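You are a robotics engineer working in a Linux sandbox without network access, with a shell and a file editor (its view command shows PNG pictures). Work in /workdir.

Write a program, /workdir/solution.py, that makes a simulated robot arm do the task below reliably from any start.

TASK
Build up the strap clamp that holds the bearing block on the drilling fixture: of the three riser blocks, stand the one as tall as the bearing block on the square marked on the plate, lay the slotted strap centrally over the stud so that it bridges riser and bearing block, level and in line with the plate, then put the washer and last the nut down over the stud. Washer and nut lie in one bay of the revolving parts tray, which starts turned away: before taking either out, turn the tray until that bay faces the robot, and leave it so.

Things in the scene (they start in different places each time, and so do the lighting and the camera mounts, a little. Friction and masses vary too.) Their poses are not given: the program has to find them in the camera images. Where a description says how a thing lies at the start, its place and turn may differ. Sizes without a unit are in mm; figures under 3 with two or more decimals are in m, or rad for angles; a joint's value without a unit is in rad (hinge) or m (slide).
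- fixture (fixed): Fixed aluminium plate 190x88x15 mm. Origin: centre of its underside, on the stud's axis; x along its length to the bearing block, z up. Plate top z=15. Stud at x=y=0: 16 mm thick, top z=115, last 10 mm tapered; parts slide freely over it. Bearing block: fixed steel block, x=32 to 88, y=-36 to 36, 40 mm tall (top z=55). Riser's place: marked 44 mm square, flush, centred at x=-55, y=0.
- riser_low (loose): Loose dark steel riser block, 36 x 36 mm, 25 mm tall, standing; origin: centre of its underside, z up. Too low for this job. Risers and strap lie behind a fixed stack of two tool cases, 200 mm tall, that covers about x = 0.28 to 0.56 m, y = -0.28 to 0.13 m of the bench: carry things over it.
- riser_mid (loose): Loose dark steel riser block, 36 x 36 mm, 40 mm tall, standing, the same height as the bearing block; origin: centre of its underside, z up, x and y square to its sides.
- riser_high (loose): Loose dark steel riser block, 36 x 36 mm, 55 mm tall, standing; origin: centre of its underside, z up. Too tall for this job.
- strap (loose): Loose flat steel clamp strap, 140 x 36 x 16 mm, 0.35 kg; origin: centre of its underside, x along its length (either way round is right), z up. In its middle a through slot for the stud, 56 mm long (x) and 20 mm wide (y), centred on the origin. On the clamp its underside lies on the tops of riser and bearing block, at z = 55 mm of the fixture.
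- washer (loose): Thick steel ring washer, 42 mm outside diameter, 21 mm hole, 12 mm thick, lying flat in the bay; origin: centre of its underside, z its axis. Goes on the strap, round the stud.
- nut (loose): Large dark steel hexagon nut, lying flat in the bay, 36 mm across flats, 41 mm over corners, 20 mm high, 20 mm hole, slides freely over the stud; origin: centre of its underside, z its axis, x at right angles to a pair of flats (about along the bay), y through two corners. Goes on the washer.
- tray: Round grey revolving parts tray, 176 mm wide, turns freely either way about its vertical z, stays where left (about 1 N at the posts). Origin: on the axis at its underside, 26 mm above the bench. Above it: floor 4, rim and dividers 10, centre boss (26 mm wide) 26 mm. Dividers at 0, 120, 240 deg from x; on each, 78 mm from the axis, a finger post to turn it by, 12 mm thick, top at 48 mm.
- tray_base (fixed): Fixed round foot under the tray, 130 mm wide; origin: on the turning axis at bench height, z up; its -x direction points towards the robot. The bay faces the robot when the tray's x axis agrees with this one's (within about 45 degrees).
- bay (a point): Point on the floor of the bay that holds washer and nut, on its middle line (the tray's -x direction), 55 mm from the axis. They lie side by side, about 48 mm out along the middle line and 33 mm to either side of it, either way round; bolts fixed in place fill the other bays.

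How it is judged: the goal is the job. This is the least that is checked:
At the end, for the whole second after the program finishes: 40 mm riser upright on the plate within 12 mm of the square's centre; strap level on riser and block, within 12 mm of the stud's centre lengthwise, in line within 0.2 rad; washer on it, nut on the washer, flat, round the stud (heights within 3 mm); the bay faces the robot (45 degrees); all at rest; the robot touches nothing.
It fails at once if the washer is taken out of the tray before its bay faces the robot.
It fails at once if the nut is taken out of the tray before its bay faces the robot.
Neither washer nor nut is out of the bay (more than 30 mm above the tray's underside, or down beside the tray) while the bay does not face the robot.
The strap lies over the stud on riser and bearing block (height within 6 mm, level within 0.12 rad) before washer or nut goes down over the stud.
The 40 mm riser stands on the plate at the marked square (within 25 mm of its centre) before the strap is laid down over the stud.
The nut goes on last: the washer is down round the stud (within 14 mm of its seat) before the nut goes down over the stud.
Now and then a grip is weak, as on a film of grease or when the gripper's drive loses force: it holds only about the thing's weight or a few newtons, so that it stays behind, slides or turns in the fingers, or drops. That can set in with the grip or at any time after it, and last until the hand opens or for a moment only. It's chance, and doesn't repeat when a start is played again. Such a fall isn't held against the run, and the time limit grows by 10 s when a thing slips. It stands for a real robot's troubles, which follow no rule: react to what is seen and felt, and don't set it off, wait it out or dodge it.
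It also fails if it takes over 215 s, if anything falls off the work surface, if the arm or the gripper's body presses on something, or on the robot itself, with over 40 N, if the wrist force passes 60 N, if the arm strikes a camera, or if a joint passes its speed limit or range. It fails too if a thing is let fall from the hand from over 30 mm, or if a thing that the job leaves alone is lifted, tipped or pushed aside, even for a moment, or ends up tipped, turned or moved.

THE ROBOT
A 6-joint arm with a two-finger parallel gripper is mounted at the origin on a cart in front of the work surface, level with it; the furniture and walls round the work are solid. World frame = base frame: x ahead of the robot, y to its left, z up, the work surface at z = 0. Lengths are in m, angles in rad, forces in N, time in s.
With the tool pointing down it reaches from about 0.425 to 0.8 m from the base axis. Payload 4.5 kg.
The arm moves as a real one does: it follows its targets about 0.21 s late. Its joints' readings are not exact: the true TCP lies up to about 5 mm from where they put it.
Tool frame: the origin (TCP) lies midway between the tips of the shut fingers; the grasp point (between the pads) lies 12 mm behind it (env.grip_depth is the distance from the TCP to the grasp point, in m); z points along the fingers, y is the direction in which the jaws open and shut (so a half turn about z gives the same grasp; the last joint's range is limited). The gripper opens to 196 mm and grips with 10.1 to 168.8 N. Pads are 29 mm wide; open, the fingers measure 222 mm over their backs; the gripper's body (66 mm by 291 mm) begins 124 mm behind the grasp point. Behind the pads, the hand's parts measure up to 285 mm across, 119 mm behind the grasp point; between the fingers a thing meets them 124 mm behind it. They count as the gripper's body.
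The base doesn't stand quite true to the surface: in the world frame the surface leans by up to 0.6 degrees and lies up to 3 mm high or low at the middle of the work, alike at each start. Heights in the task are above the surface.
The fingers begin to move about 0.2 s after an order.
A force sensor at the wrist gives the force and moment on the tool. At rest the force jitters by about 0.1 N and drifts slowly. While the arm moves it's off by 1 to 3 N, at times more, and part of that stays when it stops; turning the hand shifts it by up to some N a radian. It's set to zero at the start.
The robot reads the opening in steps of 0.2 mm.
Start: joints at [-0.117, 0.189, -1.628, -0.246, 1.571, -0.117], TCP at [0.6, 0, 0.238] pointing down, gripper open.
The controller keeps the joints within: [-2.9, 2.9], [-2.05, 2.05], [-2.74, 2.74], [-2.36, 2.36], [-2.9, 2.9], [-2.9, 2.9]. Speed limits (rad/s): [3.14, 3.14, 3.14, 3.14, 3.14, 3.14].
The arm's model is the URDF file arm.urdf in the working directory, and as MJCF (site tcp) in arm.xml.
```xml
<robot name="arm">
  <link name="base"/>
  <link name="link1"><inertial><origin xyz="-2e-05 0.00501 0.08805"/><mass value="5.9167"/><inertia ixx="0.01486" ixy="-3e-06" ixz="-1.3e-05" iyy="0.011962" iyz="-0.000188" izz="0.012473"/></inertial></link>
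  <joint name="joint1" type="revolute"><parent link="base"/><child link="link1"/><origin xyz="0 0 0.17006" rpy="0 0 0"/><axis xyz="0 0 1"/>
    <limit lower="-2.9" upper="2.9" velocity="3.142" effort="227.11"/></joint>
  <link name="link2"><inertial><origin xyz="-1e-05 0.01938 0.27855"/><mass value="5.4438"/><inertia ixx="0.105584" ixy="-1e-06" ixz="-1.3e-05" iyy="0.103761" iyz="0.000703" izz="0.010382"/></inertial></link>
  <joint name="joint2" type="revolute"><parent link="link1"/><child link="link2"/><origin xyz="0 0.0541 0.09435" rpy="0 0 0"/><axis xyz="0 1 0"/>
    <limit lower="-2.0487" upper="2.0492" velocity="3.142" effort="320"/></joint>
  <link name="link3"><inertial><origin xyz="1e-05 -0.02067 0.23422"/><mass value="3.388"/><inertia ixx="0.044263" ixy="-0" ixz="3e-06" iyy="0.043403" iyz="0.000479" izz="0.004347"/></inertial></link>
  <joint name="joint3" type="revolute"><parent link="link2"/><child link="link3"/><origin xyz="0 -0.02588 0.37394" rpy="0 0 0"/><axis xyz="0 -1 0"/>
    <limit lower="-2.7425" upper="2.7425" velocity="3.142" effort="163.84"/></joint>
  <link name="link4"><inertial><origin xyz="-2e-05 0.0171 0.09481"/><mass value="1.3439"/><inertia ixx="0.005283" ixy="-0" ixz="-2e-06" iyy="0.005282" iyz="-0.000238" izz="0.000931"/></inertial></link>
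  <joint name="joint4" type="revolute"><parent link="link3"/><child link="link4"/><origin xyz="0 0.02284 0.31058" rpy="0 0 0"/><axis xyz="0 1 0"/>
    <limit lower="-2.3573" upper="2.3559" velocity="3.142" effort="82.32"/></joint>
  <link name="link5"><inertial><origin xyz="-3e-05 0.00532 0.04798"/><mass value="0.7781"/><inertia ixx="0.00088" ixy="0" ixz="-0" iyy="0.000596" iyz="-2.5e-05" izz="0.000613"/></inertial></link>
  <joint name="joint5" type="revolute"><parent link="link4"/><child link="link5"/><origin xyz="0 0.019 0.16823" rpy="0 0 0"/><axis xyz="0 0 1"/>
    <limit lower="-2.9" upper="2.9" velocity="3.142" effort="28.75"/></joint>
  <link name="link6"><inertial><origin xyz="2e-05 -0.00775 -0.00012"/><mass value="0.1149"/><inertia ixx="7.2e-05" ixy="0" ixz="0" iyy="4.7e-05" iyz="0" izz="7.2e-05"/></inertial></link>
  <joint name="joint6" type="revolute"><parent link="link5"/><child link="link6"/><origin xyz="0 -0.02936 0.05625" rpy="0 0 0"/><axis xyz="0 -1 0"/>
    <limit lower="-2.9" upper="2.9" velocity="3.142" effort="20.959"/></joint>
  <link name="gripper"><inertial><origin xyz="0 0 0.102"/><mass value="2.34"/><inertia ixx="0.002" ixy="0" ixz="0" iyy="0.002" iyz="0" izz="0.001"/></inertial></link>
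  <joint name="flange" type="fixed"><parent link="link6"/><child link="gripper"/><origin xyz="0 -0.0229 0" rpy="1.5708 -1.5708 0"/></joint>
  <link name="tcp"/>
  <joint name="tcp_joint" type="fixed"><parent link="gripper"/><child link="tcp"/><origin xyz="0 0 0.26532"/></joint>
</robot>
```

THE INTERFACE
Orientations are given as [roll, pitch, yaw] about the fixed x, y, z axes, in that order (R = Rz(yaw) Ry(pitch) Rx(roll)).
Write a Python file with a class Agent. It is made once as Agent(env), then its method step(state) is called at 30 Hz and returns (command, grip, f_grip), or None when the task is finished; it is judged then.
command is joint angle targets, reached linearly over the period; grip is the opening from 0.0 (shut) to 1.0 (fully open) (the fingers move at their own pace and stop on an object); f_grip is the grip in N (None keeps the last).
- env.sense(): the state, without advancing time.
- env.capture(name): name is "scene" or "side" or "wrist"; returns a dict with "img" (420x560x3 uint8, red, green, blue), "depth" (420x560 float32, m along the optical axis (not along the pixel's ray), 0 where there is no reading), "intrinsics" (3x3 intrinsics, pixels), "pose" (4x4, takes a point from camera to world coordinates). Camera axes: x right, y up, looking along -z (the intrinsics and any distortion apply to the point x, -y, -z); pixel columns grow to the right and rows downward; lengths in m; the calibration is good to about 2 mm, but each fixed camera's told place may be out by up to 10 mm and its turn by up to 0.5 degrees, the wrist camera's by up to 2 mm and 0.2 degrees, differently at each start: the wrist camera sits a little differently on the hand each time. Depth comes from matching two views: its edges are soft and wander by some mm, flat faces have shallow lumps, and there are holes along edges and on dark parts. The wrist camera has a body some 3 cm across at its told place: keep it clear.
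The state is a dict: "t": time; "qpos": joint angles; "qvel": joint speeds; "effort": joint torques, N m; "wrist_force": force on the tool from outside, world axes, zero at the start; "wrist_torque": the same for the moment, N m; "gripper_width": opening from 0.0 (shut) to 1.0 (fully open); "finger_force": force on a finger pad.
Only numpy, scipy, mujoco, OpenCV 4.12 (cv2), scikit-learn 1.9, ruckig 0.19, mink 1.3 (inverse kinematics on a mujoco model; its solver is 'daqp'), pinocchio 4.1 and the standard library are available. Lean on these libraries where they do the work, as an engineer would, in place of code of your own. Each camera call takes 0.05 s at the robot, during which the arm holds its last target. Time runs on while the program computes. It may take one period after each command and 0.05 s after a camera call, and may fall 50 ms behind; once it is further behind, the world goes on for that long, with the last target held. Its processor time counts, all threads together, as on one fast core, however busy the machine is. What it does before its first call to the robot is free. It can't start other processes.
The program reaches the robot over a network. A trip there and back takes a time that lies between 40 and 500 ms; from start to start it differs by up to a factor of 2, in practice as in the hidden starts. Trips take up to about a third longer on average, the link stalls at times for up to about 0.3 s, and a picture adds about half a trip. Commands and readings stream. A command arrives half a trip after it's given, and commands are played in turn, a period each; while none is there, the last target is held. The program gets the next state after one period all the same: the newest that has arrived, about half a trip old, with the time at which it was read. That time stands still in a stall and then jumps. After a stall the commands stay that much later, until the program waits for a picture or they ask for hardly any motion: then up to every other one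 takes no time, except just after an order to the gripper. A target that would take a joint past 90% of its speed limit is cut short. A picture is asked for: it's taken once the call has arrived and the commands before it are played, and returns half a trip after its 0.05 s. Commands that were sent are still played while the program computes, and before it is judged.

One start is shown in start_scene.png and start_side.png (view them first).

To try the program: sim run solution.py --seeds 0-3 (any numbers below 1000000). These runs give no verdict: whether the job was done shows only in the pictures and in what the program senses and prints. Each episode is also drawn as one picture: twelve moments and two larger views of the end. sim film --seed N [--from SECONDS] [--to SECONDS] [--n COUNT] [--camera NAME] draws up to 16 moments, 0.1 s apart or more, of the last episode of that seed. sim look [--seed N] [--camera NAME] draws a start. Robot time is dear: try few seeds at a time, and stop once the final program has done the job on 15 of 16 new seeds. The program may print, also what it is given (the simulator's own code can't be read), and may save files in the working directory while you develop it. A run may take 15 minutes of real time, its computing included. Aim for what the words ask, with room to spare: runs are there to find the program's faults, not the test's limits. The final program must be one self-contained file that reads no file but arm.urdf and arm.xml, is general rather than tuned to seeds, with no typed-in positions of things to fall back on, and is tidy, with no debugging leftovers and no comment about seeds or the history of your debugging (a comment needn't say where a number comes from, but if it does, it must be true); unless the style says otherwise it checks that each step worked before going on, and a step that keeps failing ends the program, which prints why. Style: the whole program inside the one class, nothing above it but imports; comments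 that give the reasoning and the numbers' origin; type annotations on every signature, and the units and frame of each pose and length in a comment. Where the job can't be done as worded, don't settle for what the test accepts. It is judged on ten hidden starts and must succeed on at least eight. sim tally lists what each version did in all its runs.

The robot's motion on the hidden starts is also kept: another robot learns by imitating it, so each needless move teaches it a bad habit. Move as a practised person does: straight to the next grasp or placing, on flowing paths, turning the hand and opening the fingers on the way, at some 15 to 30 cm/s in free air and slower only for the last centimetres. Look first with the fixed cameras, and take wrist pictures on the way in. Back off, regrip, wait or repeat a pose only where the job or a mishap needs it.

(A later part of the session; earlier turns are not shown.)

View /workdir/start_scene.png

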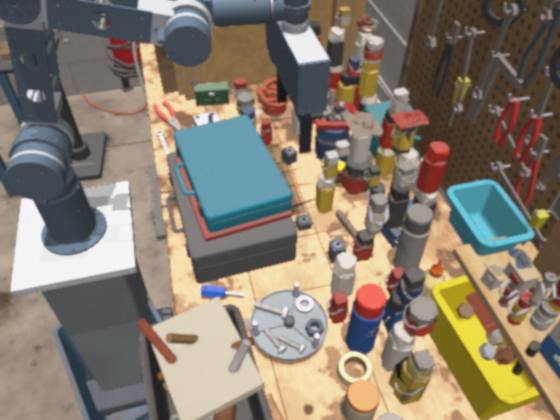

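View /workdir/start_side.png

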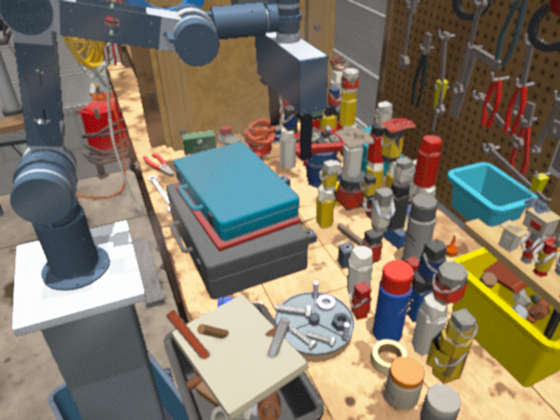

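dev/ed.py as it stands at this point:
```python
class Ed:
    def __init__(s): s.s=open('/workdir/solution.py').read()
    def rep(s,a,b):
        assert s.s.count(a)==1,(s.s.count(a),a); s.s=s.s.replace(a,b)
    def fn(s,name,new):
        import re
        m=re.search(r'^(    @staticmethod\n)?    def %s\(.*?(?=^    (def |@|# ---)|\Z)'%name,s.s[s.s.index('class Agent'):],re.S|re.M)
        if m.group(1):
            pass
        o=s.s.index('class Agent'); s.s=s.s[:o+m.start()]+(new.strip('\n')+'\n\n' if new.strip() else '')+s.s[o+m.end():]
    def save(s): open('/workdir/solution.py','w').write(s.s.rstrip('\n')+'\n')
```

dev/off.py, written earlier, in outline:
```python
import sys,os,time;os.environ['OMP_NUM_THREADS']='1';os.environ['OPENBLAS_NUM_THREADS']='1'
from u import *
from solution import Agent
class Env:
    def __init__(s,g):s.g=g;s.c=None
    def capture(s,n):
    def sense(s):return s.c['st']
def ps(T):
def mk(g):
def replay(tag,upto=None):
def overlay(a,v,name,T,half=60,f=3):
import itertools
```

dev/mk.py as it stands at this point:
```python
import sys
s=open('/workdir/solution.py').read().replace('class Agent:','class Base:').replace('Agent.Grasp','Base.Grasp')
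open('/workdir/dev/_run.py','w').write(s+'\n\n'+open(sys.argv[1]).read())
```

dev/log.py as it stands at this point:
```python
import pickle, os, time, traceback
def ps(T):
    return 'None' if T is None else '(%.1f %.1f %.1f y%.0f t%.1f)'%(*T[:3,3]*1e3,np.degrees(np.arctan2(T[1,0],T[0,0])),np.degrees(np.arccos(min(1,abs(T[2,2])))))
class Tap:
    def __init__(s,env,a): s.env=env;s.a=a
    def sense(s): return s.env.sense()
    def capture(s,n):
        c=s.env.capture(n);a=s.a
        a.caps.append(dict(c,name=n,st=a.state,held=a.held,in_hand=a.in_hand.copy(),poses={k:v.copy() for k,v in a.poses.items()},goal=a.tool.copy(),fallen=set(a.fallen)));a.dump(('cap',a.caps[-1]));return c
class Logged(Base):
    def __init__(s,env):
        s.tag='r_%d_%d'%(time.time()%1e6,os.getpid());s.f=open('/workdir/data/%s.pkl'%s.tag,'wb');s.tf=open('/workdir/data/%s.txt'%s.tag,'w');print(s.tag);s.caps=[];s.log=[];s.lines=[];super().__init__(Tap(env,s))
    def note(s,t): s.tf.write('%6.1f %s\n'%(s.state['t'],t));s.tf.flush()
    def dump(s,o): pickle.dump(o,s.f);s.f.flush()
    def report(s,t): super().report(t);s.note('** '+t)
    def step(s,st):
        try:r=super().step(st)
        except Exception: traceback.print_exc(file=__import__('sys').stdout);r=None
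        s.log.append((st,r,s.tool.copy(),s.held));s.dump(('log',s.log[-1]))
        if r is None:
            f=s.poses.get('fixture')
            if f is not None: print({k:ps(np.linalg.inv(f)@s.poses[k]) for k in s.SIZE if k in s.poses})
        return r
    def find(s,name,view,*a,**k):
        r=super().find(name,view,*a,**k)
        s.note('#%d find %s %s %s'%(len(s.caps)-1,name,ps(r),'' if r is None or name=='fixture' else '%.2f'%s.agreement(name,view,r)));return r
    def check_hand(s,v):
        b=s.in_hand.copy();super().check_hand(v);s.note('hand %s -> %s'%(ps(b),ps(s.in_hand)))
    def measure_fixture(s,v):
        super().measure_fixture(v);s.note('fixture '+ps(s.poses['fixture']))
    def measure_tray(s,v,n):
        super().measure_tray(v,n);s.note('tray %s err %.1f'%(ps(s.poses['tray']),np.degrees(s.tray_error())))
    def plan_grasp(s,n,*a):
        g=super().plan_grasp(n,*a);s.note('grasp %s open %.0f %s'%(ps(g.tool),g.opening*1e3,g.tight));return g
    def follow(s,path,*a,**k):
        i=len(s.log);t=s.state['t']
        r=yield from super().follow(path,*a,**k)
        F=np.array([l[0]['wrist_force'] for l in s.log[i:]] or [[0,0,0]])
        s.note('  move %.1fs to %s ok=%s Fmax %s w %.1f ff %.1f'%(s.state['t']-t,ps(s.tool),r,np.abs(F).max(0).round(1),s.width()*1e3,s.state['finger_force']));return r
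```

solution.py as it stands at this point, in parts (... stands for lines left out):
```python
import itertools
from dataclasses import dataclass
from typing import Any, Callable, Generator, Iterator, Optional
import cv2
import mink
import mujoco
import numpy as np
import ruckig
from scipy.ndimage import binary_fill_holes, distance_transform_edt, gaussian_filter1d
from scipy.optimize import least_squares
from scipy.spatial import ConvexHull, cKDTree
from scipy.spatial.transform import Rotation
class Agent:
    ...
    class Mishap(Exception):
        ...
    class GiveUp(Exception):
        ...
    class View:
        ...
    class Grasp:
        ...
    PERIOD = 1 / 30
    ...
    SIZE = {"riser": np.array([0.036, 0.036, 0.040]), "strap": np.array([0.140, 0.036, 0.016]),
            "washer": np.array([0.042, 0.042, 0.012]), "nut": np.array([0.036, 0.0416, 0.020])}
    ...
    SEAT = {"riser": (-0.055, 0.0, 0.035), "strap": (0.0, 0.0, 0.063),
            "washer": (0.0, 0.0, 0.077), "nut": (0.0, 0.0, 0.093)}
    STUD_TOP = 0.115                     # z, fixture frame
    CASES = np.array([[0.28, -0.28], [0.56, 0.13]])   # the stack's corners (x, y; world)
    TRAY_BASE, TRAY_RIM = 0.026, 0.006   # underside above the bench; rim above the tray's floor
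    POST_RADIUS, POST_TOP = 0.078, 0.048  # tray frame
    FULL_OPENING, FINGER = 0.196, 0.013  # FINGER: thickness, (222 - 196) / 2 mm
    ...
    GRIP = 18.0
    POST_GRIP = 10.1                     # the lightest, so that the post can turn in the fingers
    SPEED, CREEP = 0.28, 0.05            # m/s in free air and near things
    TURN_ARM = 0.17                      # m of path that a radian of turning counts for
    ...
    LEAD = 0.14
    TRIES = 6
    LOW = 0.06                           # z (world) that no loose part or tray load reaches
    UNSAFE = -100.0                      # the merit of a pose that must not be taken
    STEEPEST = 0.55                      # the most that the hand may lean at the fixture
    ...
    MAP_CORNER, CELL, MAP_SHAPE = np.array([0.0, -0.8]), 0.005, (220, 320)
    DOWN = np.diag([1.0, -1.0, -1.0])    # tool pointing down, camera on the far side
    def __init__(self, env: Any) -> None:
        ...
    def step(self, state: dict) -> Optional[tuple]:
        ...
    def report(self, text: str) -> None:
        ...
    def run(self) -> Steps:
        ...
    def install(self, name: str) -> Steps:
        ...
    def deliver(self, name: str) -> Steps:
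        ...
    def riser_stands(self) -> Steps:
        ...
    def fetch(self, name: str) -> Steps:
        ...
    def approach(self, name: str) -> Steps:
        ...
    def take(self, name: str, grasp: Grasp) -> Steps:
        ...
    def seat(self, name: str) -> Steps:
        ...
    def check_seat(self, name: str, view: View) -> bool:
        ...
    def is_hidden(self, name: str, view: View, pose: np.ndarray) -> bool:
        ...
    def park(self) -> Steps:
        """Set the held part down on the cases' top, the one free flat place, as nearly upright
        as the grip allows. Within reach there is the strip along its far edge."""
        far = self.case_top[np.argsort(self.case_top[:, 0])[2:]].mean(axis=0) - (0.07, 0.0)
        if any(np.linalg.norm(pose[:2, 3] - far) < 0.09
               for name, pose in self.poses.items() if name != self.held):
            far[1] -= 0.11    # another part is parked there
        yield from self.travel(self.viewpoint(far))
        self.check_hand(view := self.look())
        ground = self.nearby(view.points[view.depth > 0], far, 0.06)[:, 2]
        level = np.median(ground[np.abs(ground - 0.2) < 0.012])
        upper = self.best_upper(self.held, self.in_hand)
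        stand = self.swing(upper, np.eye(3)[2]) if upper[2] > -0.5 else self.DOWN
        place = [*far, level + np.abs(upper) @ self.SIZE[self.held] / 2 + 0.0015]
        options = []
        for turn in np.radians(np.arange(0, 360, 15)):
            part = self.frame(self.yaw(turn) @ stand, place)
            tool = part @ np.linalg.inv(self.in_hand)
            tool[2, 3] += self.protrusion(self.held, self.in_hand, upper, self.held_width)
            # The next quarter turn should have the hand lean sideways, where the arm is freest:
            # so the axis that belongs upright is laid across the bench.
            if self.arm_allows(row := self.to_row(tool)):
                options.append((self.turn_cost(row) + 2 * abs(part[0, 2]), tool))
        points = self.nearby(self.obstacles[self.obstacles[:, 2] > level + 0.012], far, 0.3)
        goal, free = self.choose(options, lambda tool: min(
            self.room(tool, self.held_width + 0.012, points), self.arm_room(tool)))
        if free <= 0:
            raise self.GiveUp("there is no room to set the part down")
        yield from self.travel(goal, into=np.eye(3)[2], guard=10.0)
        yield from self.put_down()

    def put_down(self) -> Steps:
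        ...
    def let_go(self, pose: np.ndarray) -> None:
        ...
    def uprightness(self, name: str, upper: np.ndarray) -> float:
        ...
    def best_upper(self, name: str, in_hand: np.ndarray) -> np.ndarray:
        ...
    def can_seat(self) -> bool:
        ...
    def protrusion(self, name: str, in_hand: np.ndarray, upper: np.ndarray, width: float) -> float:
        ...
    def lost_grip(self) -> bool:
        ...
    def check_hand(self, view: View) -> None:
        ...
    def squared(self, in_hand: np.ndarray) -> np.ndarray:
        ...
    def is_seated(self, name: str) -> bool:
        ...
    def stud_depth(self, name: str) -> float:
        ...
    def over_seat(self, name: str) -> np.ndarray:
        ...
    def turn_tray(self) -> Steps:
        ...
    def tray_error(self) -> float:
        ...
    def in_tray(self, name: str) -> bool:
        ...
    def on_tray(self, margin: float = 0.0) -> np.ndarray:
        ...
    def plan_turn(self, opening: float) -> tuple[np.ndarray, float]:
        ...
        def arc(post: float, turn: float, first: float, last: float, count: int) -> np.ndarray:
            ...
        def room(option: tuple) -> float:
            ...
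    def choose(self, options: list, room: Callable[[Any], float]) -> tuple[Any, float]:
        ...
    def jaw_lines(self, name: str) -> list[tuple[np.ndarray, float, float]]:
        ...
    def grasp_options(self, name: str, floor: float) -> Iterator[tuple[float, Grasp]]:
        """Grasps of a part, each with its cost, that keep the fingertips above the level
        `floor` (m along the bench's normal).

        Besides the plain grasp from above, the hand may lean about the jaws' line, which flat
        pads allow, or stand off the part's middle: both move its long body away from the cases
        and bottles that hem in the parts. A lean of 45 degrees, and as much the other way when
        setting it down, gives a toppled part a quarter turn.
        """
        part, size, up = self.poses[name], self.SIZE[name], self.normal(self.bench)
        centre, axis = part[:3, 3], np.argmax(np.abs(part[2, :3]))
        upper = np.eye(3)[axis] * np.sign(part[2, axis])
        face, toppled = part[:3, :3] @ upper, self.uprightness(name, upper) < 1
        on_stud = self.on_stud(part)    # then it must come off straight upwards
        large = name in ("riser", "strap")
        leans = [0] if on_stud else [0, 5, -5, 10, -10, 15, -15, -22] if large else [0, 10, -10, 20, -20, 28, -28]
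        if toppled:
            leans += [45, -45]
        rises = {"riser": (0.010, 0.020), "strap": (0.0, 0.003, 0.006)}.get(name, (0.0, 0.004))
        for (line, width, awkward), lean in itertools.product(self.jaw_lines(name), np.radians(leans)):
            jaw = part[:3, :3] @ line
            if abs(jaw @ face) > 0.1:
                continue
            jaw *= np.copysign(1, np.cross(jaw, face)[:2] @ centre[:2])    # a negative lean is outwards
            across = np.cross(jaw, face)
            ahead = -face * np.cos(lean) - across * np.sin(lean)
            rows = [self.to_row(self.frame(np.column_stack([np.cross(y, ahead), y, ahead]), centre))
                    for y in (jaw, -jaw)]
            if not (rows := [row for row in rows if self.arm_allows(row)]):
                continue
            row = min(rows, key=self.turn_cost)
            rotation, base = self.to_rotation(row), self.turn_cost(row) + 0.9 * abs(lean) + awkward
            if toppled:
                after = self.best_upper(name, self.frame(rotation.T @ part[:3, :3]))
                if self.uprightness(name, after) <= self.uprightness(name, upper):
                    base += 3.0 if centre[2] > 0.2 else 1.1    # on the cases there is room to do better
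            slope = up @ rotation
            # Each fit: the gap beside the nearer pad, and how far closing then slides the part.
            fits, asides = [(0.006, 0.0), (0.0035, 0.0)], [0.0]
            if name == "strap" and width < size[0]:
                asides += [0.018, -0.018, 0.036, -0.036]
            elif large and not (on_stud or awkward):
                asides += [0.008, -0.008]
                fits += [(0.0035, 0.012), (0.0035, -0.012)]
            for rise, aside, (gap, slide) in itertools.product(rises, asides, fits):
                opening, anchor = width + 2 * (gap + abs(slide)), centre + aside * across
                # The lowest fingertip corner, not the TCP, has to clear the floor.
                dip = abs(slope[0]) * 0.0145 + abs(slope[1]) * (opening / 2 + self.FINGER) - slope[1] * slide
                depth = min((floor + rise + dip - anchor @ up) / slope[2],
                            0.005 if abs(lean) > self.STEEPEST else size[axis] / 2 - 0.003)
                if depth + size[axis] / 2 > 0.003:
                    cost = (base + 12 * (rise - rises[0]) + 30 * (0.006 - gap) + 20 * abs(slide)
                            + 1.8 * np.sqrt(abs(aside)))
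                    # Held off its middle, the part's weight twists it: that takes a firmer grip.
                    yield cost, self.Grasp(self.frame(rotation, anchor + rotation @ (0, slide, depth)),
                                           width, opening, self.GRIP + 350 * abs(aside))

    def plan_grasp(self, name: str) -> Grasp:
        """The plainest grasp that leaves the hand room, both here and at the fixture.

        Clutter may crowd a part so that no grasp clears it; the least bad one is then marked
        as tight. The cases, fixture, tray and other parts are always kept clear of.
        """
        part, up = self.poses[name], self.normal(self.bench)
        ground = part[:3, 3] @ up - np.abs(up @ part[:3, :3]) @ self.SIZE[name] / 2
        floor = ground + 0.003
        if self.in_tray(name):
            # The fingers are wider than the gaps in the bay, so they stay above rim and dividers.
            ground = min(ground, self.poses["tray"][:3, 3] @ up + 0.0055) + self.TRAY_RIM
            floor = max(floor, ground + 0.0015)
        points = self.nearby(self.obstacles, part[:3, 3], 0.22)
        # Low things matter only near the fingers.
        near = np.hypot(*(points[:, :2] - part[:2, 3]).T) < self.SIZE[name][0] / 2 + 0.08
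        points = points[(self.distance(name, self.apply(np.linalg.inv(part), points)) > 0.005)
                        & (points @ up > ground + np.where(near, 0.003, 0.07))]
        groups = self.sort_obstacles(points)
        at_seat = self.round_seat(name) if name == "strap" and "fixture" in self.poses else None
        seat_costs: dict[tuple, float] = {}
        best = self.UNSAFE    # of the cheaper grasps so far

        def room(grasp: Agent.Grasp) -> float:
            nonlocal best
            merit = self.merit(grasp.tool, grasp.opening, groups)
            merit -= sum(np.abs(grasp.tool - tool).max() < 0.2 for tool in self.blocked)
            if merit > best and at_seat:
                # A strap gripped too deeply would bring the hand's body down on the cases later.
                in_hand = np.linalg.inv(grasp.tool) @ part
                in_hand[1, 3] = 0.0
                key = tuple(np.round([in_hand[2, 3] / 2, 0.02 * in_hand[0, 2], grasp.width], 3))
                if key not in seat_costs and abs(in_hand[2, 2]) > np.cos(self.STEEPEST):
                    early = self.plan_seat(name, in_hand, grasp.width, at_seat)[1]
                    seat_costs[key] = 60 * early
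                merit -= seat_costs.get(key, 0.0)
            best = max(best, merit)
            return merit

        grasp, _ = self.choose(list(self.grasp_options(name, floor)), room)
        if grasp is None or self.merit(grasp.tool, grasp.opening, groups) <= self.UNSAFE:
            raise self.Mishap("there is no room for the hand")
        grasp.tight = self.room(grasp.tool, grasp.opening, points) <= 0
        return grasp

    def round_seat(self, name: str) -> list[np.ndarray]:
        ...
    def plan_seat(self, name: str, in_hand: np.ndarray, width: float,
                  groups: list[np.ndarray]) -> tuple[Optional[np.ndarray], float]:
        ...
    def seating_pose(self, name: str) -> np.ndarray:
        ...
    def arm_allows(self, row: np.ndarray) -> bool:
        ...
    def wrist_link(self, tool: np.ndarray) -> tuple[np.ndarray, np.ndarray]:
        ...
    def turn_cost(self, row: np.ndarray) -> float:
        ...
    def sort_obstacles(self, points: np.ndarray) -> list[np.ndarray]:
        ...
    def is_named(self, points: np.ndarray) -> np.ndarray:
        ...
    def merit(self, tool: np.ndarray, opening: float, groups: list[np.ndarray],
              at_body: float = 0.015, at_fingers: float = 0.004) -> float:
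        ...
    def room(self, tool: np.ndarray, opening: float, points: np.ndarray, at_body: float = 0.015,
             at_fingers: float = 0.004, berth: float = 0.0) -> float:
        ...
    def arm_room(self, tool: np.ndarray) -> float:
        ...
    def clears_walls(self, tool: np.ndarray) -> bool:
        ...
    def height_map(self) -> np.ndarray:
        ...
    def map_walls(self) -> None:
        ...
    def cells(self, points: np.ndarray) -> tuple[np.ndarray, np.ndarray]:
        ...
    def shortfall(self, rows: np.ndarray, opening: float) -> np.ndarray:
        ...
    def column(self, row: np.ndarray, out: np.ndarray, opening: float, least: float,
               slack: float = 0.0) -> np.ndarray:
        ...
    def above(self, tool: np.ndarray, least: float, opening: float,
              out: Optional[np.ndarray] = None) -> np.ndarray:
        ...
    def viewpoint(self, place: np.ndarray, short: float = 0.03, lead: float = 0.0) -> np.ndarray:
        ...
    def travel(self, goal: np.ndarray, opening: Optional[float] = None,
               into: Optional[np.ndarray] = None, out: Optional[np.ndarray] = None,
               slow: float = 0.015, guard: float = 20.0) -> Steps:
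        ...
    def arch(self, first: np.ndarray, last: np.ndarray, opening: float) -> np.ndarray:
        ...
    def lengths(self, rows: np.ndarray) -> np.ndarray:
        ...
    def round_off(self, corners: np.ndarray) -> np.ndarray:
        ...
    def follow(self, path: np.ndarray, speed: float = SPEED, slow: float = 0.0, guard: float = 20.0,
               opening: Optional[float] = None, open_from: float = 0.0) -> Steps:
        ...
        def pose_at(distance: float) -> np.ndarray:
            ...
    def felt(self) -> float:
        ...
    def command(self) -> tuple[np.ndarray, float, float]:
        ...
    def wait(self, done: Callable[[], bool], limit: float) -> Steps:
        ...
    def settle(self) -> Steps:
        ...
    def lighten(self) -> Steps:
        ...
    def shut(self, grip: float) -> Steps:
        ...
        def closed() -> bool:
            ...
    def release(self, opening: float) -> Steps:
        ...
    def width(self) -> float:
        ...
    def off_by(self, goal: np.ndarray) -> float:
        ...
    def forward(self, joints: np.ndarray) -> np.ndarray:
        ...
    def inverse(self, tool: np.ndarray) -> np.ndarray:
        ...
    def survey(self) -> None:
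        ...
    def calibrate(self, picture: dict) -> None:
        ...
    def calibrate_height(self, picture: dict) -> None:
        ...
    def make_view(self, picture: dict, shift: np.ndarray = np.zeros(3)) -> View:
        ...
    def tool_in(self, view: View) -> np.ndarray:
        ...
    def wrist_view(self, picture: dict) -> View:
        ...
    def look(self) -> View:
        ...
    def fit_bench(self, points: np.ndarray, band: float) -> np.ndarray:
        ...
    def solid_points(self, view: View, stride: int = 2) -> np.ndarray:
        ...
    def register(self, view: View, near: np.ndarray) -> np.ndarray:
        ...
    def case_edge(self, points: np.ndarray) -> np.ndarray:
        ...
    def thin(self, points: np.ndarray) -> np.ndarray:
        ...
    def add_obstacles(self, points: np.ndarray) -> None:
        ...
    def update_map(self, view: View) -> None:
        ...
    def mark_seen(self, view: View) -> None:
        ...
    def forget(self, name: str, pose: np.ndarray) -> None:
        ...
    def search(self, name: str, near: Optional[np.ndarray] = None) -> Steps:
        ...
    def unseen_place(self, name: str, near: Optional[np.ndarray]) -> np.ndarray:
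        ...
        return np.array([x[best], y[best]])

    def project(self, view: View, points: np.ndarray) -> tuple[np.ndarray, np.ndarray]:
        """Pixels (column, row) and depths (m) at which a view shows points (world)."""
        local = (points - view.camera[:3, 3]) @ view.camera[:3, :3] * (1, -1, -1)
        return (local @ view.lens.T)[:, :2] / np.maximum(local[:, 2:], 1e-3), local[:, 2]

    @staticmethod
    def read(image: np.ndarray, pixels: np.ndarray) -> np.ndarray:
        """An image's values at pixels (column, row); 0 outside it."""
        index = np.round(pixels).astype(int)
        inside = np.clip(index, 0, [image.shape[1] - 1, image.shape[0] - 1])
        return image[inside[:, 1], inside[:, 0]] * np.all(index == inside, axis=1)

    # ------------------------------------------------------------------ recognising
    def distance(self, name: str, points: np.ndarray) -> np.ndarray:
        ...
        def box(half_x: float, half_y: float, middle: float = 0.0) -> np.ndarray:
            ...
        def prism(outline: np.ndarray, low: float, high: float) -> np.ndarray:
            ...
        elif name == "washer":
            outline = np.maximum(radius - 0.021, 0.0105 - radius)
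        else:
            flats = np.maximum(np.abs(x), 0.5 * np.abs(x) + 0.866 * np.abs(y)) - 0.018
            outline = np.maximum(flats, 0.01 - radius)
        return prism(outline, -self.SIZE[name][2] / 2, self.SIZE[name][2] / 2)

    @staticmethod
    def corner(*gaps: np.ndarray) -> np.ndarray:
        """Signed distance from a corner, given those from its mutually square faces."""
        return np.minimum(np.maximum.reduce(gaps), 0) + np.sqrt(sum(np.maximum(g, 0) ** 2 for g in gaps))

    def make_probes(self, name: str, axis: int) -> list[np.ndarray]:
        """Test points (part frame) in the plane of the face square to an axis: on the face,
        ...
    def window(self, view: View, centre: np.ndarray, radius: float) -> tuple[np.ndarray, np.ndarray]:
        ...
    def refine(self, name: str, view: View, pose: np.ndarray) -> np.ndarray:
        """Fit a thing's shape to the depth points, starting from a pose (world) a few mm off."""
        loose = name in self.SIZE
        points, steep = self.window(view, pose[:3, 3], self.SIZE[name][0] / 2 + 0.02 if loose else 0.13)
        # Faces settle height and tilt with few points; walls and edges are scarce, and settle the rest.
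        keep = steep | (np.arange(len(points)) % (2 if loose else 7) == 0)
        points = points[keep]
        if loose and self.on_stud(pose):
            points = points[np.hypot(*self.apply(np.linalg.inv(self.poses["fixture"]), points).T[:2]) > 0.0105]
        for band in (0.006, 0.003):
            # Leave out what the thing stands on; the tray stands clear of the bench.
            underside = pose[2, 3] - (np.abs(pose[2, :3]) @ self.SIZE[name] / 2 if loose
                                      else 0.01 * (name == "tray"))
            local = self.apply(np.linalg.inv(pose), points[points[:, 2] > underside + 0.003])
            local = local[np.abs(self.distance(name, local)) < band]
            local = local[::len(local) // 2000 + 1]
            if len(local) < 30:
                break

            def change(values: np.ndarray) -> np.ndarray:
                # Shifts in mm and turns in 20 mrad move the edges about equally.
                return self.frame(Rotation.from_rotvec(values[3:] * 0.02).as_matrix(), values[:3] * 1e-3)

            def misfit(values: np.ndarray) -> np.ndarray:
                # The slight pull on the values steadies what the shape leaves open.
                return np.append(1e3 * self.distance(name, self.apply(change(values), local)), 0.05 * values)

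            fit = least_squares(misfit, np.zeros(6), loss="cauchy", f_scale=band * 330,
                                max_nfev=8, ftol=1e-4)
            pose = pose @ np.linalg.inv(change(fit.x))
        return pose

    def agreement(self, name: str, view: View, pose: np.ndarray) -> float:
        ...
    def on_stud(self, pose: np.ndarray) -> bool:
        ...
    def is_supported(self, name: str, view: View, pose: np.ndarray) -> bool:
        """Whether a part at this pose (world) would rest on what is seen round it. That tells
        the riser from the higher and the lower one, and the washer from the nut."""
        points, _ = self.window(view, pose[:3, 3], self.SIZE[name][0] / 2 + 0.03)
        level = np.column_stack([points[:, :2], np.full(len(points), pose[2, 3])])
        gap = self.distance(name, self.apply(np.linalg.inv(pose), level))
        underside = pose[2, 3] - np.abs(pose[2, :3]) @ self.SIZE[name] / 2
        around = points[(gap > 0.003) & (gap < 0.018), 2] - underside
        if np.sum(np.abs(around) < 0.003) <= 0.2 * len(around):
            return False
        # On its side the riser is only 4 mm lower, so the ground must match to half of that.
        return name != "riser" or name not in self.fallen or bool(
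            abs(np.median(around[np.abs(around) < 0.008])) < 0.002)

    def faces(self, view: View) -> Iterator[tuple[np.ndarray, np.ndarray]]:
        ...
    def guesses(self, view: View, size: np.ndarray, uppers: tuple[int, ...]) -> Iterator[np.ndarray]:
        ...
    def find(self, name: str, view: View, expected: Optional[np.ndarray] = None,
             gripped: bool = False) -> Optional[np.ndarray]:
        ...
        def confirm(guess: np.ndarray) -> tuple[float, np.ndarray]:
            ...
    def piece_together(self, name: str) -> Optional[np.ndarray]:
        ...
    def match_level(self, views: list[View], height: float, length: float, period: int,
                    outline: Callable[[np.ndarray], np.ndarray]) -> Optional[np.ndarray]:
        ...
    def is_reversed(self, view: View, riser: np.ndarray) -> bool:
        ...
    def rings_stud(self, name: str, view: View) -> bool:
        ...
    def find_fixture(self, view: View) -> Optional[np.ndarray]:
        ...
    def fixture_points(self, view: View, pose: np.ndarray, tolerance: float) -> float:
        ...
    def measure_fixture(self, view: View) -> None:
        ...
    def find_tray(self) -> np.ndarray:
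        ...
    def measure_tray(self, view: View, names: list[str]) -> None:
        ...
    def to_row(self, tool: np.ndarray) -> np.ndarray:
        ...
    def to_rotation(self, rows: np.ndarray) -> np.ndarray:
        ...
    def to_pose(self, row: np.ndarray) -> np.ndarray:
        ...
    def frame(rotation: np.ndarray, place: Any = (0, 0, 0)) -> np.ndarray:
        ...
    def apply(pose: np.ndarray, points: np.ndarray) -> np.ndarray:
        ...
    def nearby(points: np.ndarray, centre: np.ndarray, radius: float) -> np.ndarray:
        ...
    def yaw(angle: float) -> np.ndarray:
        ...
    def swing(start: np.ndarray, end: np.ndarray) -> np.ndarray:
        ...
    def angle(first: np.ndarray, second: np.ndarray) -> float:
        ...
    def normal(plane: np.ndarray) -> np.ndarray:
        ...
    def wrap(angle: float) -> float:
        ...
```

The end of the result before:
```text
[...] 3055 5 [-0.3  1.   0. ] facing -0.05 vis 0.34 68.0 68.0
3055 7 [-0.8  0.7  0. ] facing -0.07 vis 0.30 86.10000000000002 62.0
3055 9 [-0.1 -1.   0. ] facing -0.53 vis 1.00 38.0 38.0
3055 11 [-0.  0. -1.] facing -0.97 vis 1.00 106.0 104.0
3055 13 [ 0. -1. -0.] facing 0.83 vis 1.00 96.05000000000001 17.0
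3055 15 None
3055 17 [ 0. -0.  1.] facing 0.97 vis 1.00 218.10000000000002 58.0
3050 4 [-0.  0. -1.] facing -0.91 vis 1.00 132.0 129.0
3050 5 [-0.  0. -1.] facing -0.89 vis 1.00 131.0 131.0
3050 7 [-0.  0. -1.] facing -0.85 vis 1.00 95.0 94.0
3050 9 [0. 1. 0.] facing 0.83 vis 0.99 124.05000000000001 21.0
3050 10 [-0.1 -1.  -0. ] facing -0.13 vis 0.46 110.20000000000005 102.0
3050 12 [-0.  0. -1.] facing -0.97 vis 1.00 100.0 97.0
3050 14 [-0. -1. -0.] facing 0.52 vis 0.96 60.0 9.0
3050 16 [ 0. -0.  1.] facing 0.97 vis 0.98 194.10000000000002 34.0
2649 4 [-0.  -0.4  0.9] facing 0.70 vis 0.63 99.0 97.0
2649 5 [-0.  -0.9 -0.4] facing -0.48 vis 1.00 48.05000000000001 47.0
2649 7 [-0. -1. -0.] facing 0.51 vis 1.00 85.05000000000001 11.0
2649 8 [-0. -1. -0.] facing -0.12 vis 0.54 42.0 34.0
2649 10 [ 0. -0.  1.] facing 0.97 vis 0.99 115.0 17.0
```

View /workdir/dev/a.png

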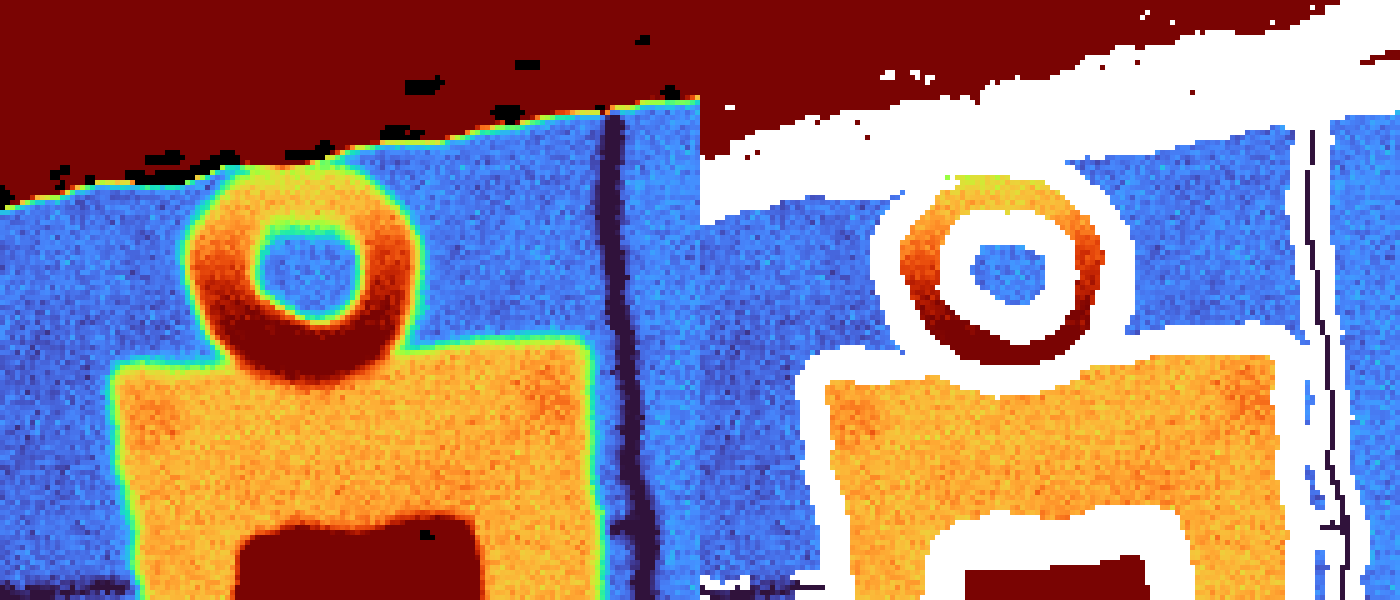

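```bash
cd /workdir/dev; cat > e.py <<'E'
from ed import Ed
e=Ed()
e.rep('''    @staticmethod
    def corner(''','''    def underside(self, name: str, pose: np.ndarray, up: np.ndarray = np.eye(3)[2]) -> float:
        """The level (m along `up`, world) of the lowest point of a part at this pose (world)."""
        x, y, z = np.abs(up @ pose[:3, :3]) * self.SIZE[name] / 2
        across = {"washer": np.hypot(x, y), "nut": max(x + y / 2, y)}.get(name, x + y)
        return float(up @ pose[:3, 3] - across - z)

    @staticmethod
    def corner(''')
e.rep("ground = part[:3, 3] @ up - np.abs(up @ part[:3, :3]) @ self.SIZE[name] / 2","ground = self.underside(name, part, up)")
e.rep('''            underside = pose[2, 3] - (np.abs(pose[2, :3]) @ self.SIZE[name] / 2 if loose
                                      else 0.01 * (name == "tray"))
''','''            underside = self.underside(name, pose) if loose else pose[2, 3] - 0.01 * (name == "tray")
''')
e.rep('''        underside = pose[2, 3] - np.abs(pose[2, :3]) @ self.SIZE[name] / 2
        around = points[(gap > 0.003) & (gap < 0.018), 2] - underside
''','''        around = points[(gap > 0.003) & (gap < 0.018), 2] - self.underside(name, pose)
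''')
e.save()
E
python e.py; sed -i "s/a.dump(('cap',a.caps\[-1\]));return c/a.dump(('cap',dict(a.caps[-1],depth=c['depth'] if len(a.caps)<30 else c['depth'][:1])));return c/" log.py plain.py drop.py; sed -i "s/def dump(s,o): pickle/def dump(s,o):\n        if s.f.tell()<5e7: pickle/" log.py plain.py drop.py; ls -la ../data/*3050.pkl; cat > t22.py <<'E'
from off import *
for i,a,v,c in replay('3052'):
    if i==23:
        a.poses['washer']=a.find('washer',v,a.poses['washer']);print(ps(a.poses['washer']));g=a.plan_grasp('washer');print(ps(g.tool),g.tight);break
for i,a,v,c in replay('3056'):
    g=a.plan_grasp('riser');print(ps(g.tool),g.tight,g.opening);break
for i,a,v,c in replay('3050'):
    if i==33:
        a.poses['nut']=a.find('nut',v,a.poses['nut']);print(ps(a.poses['nut']));g=a.plan_grasp('nut');print(ps(g.tool),g.opening);break
E
python t22.py
```

```text
-rw-r--r-- 1 agent agent 67108864 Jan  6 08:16 ../data/r_223028_3050.pkl
(477.5 151.3 14.0 yaw 137.7 tilt 25.1)
Traceback (most recent call last):
  File "/workdir/dev/t22.py", line 4, in <module>
    a.poses['washer']=a.find('washer',v,a.poses['washer']);print(ps(a.poses['washer']));g=a.plan_grasp('washer');print(ps(g.tool),g.tight);break
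                                                                                          ~~~~~~~~~~~~^^^^^^^^^^
  File "/workdir/solution.py", line 653, in plan_grasp
    raise self.Mishap("there is no room for the hand")
solution.Agent.Mishap: there is no room for the hand
```

```bash
cd /workdir/dev; cat > e.py <<'E'
from ed import Ed
e=Ed()
e.rep('''        if toppled:
            leans += [45, -45]
''','''        if name in self.fallen and not on_stud:
            leans += [45, -45]
''')
e.save()
E
python e.py; sed -i 's/^for i,a,v,c in replay(.3056.)/for i,a,v,c in replay("3056")/' t22.py; python t22.py; grep -n "fallen" ../solution.py
```

```text
(477.5 151.3 14.0 yaw 137.7 tilt 25.1)
(477.6 149.6 9.3 yaw -90.6 tilt 19.9) False
(595.3 -72.5 12.5 yaw 12.5 tilt 0.4) False 0.06291168824543142
(463.8 -33.2 215.3 yaw -46.0 tilt 89.6)
(463.8 -33.8 214.6 yaw -89.4 tilt 44.6) 0.053599999999999995
111:        self.fallen: set[str] = set()
152:        if name == "strap" and name in self.fallen and not (yield from self.riser_stands()):
213:            if found is None and name not in self.fallen and self.is_hidden(name, view, expected):
237:            self.fallen.add(name)
280:        self.fallen.add(name)
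367:        self.fallen.add(self.held)
571:        if name in self.fallen and not on_stud:
1138:        if self.fallen and "fixture" not in self.poses and (found := self.find_fixture(view)) is not None:
1409:        return name != "riser" or name not in self.fallen or bool(
1459:            if name == "riser" and name in self.fallen and not (gripped or self.is_supported(name, view, pose)):
1465:            # Only a part that has fallen or turned in the fingers may show its side.
1467:            guesses = self.guesses(view, self.SIZE[name], (2, *side) if gripped or name in self.fallen else (2,))
1483:        if not gripped and self.angle(upper, up) < (0.07 if name in self.fallen else 0.2):
1486:        if name == "riser" and name in self.fallen and not gripped and self.is_reversed(view, pose):
```

```bash
cd /workdir/dev; cat > e.py <<'E'
from ed import Ed
e=Ed()
e.rep('''        yield from self.travel(goal, into=np.eye(3)[2], guard=10.0)
''','''        yield from self.travel(goal, into=np.eye(3)[2], guard=10.0)
        self.fallen.add(self.held)
''')
e.rep("self.fallen: set[str] = set()","self.fallen: set[str] = set()        # parts that may no longer lie as they started")
e.save()
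E
python e.py; cd ..; rm data/r_219*.pkl; python dev/mk.py dev/plain.py; sim run dev/_run.py --seeds 38;  python dev/mk.py dev/drop.py; sim run dev/_run.py --seeds 39-42
```

```text
seed 38: ran (52.34 s, 2.17 s of it while the program computed)
  peaks (forces smoothed over 0.04 s; joint_speed as a share of its limit): {'wrist_N': 30.22, 'joint_speed': 0.32}
  printed:
    r_223530_3286
      11.4 s  riser is in place
      20.8 s  strap is in place
      28.7 s  tray turned by -138 degrees
      38.7 s  washer is in place
      50.8 s  nut is in place
      50.8 s  the clamp is built
    {'riser': '(-54.0 -1.0 35.1 y1 t0.1)', 'strap': '(1.6 0.7 62.7 y0 t0.1)', 'washer': '(0.2 0.2 77.3 y-0 t0.1)', 'nut': '(0.0 -0.0 93.0 y0 t0.0)'}
seed 38 drawn, picture: /workdir/pics/film_50_38.png
1 run
seed 39: ran (46.32 s, 2.91 s of it while the program computed)
  peaks (forces smoothed over 0.04 s; joint_speed as a share of its limit): {'wrist_N': 4.97, 'joint_speed': 0.44}
  printed:
    r_223659_3306
       6.4 s  TEST drop riser at (487.7 161.5 235.4 y47 t2.0)
       7.1 s  riser: it slipped from the fingers
      11.9 s  riser cannot be seated as it is held: setting it down to regrip
      21.2 s  riser cannot be seated as it is held: setting it down to regrip
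      44.9 s  giving up: the fixture is nowhere to be seen
seed 40: ran (80.99 s, 1.94 s of it while the program computed)
  peaks (forces smoothed over 0.04 s; joint_speed as a share of its limit): {'wrist_N': 5.03, 'joint_speed': 0.48}
  printed:
    r_223659_3314
       5.9 s  riser: it slipped from the fingers
      11.5 s  TEST drop riser at (453.5 150.5 238.8 y58 t0.1)
      12.1 s  riser: it slipped from the fingers
      16.7 s  riser cannot be seated as it is held: setting it down to regrip
      27.3 s  riser cannot be seated as it is held: setting it down to regrip
      36.4 s  riser cannot be seated as it is held: setting it down to regrip
      45.1 s  riser cannot be seated as it is held: setting it down to regrip
      53.9 s  riser cannot be seated as it is held: setting it down to regrip
      62.6 s  riser cannot be seated as it is held: setting it down to regrip
      71.4 s  riser cannot be seated as it is held: setting it down to regrip
      79.5 s  giving up: no grip was found with which the riser can be seated
    {'riser': '(-327.5 -20.9 216.6 y-172 t0.2)', 'strap': '(-71.2 -206.3 10.1 y-13 t0.4)'}
seed 41: ran (67.28 s, 2.07 s of it while the program computed)
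  peaks (forces smoothed over 0.04 s; joint_speed as a share of its limit): {'wrist_N': 14.53, 'joint_speed': 0.44}
  printed:
    r_223659_3311
       8.6 s  TEST drop riser at (427.7 231.0 200.2 y76 t0.0)
       9.5 s  riser: it slipped from the fingers
      16.5 s  riser cannot be seated as it is held: setting it down to regrip
      24.9 s  riser cannot be seated as it is held: setting it down to regrip
      31.7 s  riser cannot be seated as it is held: setting it down to regrip
      38.5 s  riser cannot be seated as it is held: setting it down to regrip
      45.3 s  riser cannot be seated as it is held: setting it down to regrip
      52.2 s  riser cannot be seated as it is held: setting it down to regrip
      59.0 s  riser cannot be seated as it is held: setting it down to regrip
      65.8 s  giving up: no grip was found with which the riser can be seated
    {'riser': '(-342.1 20.5 215.5 y-64 t0.5)', 'strap': '(-110.2 -122.3 6.9 y-161 t0.5)'}
seed 42: ran (89.2 s, 3.29 s of it while the program computed)
  peaks (forces smoothed over 0.04 s; joint_speed as a share of its limit): {'wrist_N': 29.81, 'joint_speed': 0.5}
  printed:
    r_223659_3313
       6.8 s  TEST drop riser at (506.2 40.0 258.6 y45 t6.1)
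       7.7 s  riser: it slipped from the fingers
      19.1 s  riser is in place
      24.2 s  TEST drop strap at (573.8 165.7 177.3 y13 t4.8)
      25.1 s  strap: it slipped from the fingers
      31.8 s  the falling strap has moved the riser
      38.4 s  riser is in place
      48.2 s  strap is in place
      55.9 s  tray turned by -120 degrees
      61.9 s  TEST drop washer at (443.5 190.9 214.5 y-102 t0.3)
      62.6 s  washer: it slipped from the fingers
      70.0 s  washer is in place
      76.9 s  TEST drop nut at (436.9 -196.9 227.1 y-63 t0.5)
      77.8 s  nut: it slipped from the fingers
      87.7 s  nut is in place
      87.7 s  the clamp is built
    {'riser': '(-53.8 0.6 34.7 y-1 t0.1)', 'strap': '(-0.9 0.5 62.7 y0 t0.1)', 'washer': '(-0.2 -0.1 77.0 y-0 t0.1)', 'nut': '(0.0 0.0 93.0 y-0 t0.0)'}
seed 39 drawn, picture: /workdir/pics/film_54_39.png
seed 40 drawn, picture: /workdir/pics/film_54_40.png
seed 41 drawn, picture: /workdir/pics/film_54_41.png
seed 42 drawn, picture: /workdir/pics/film_54_42.png
4 run
```

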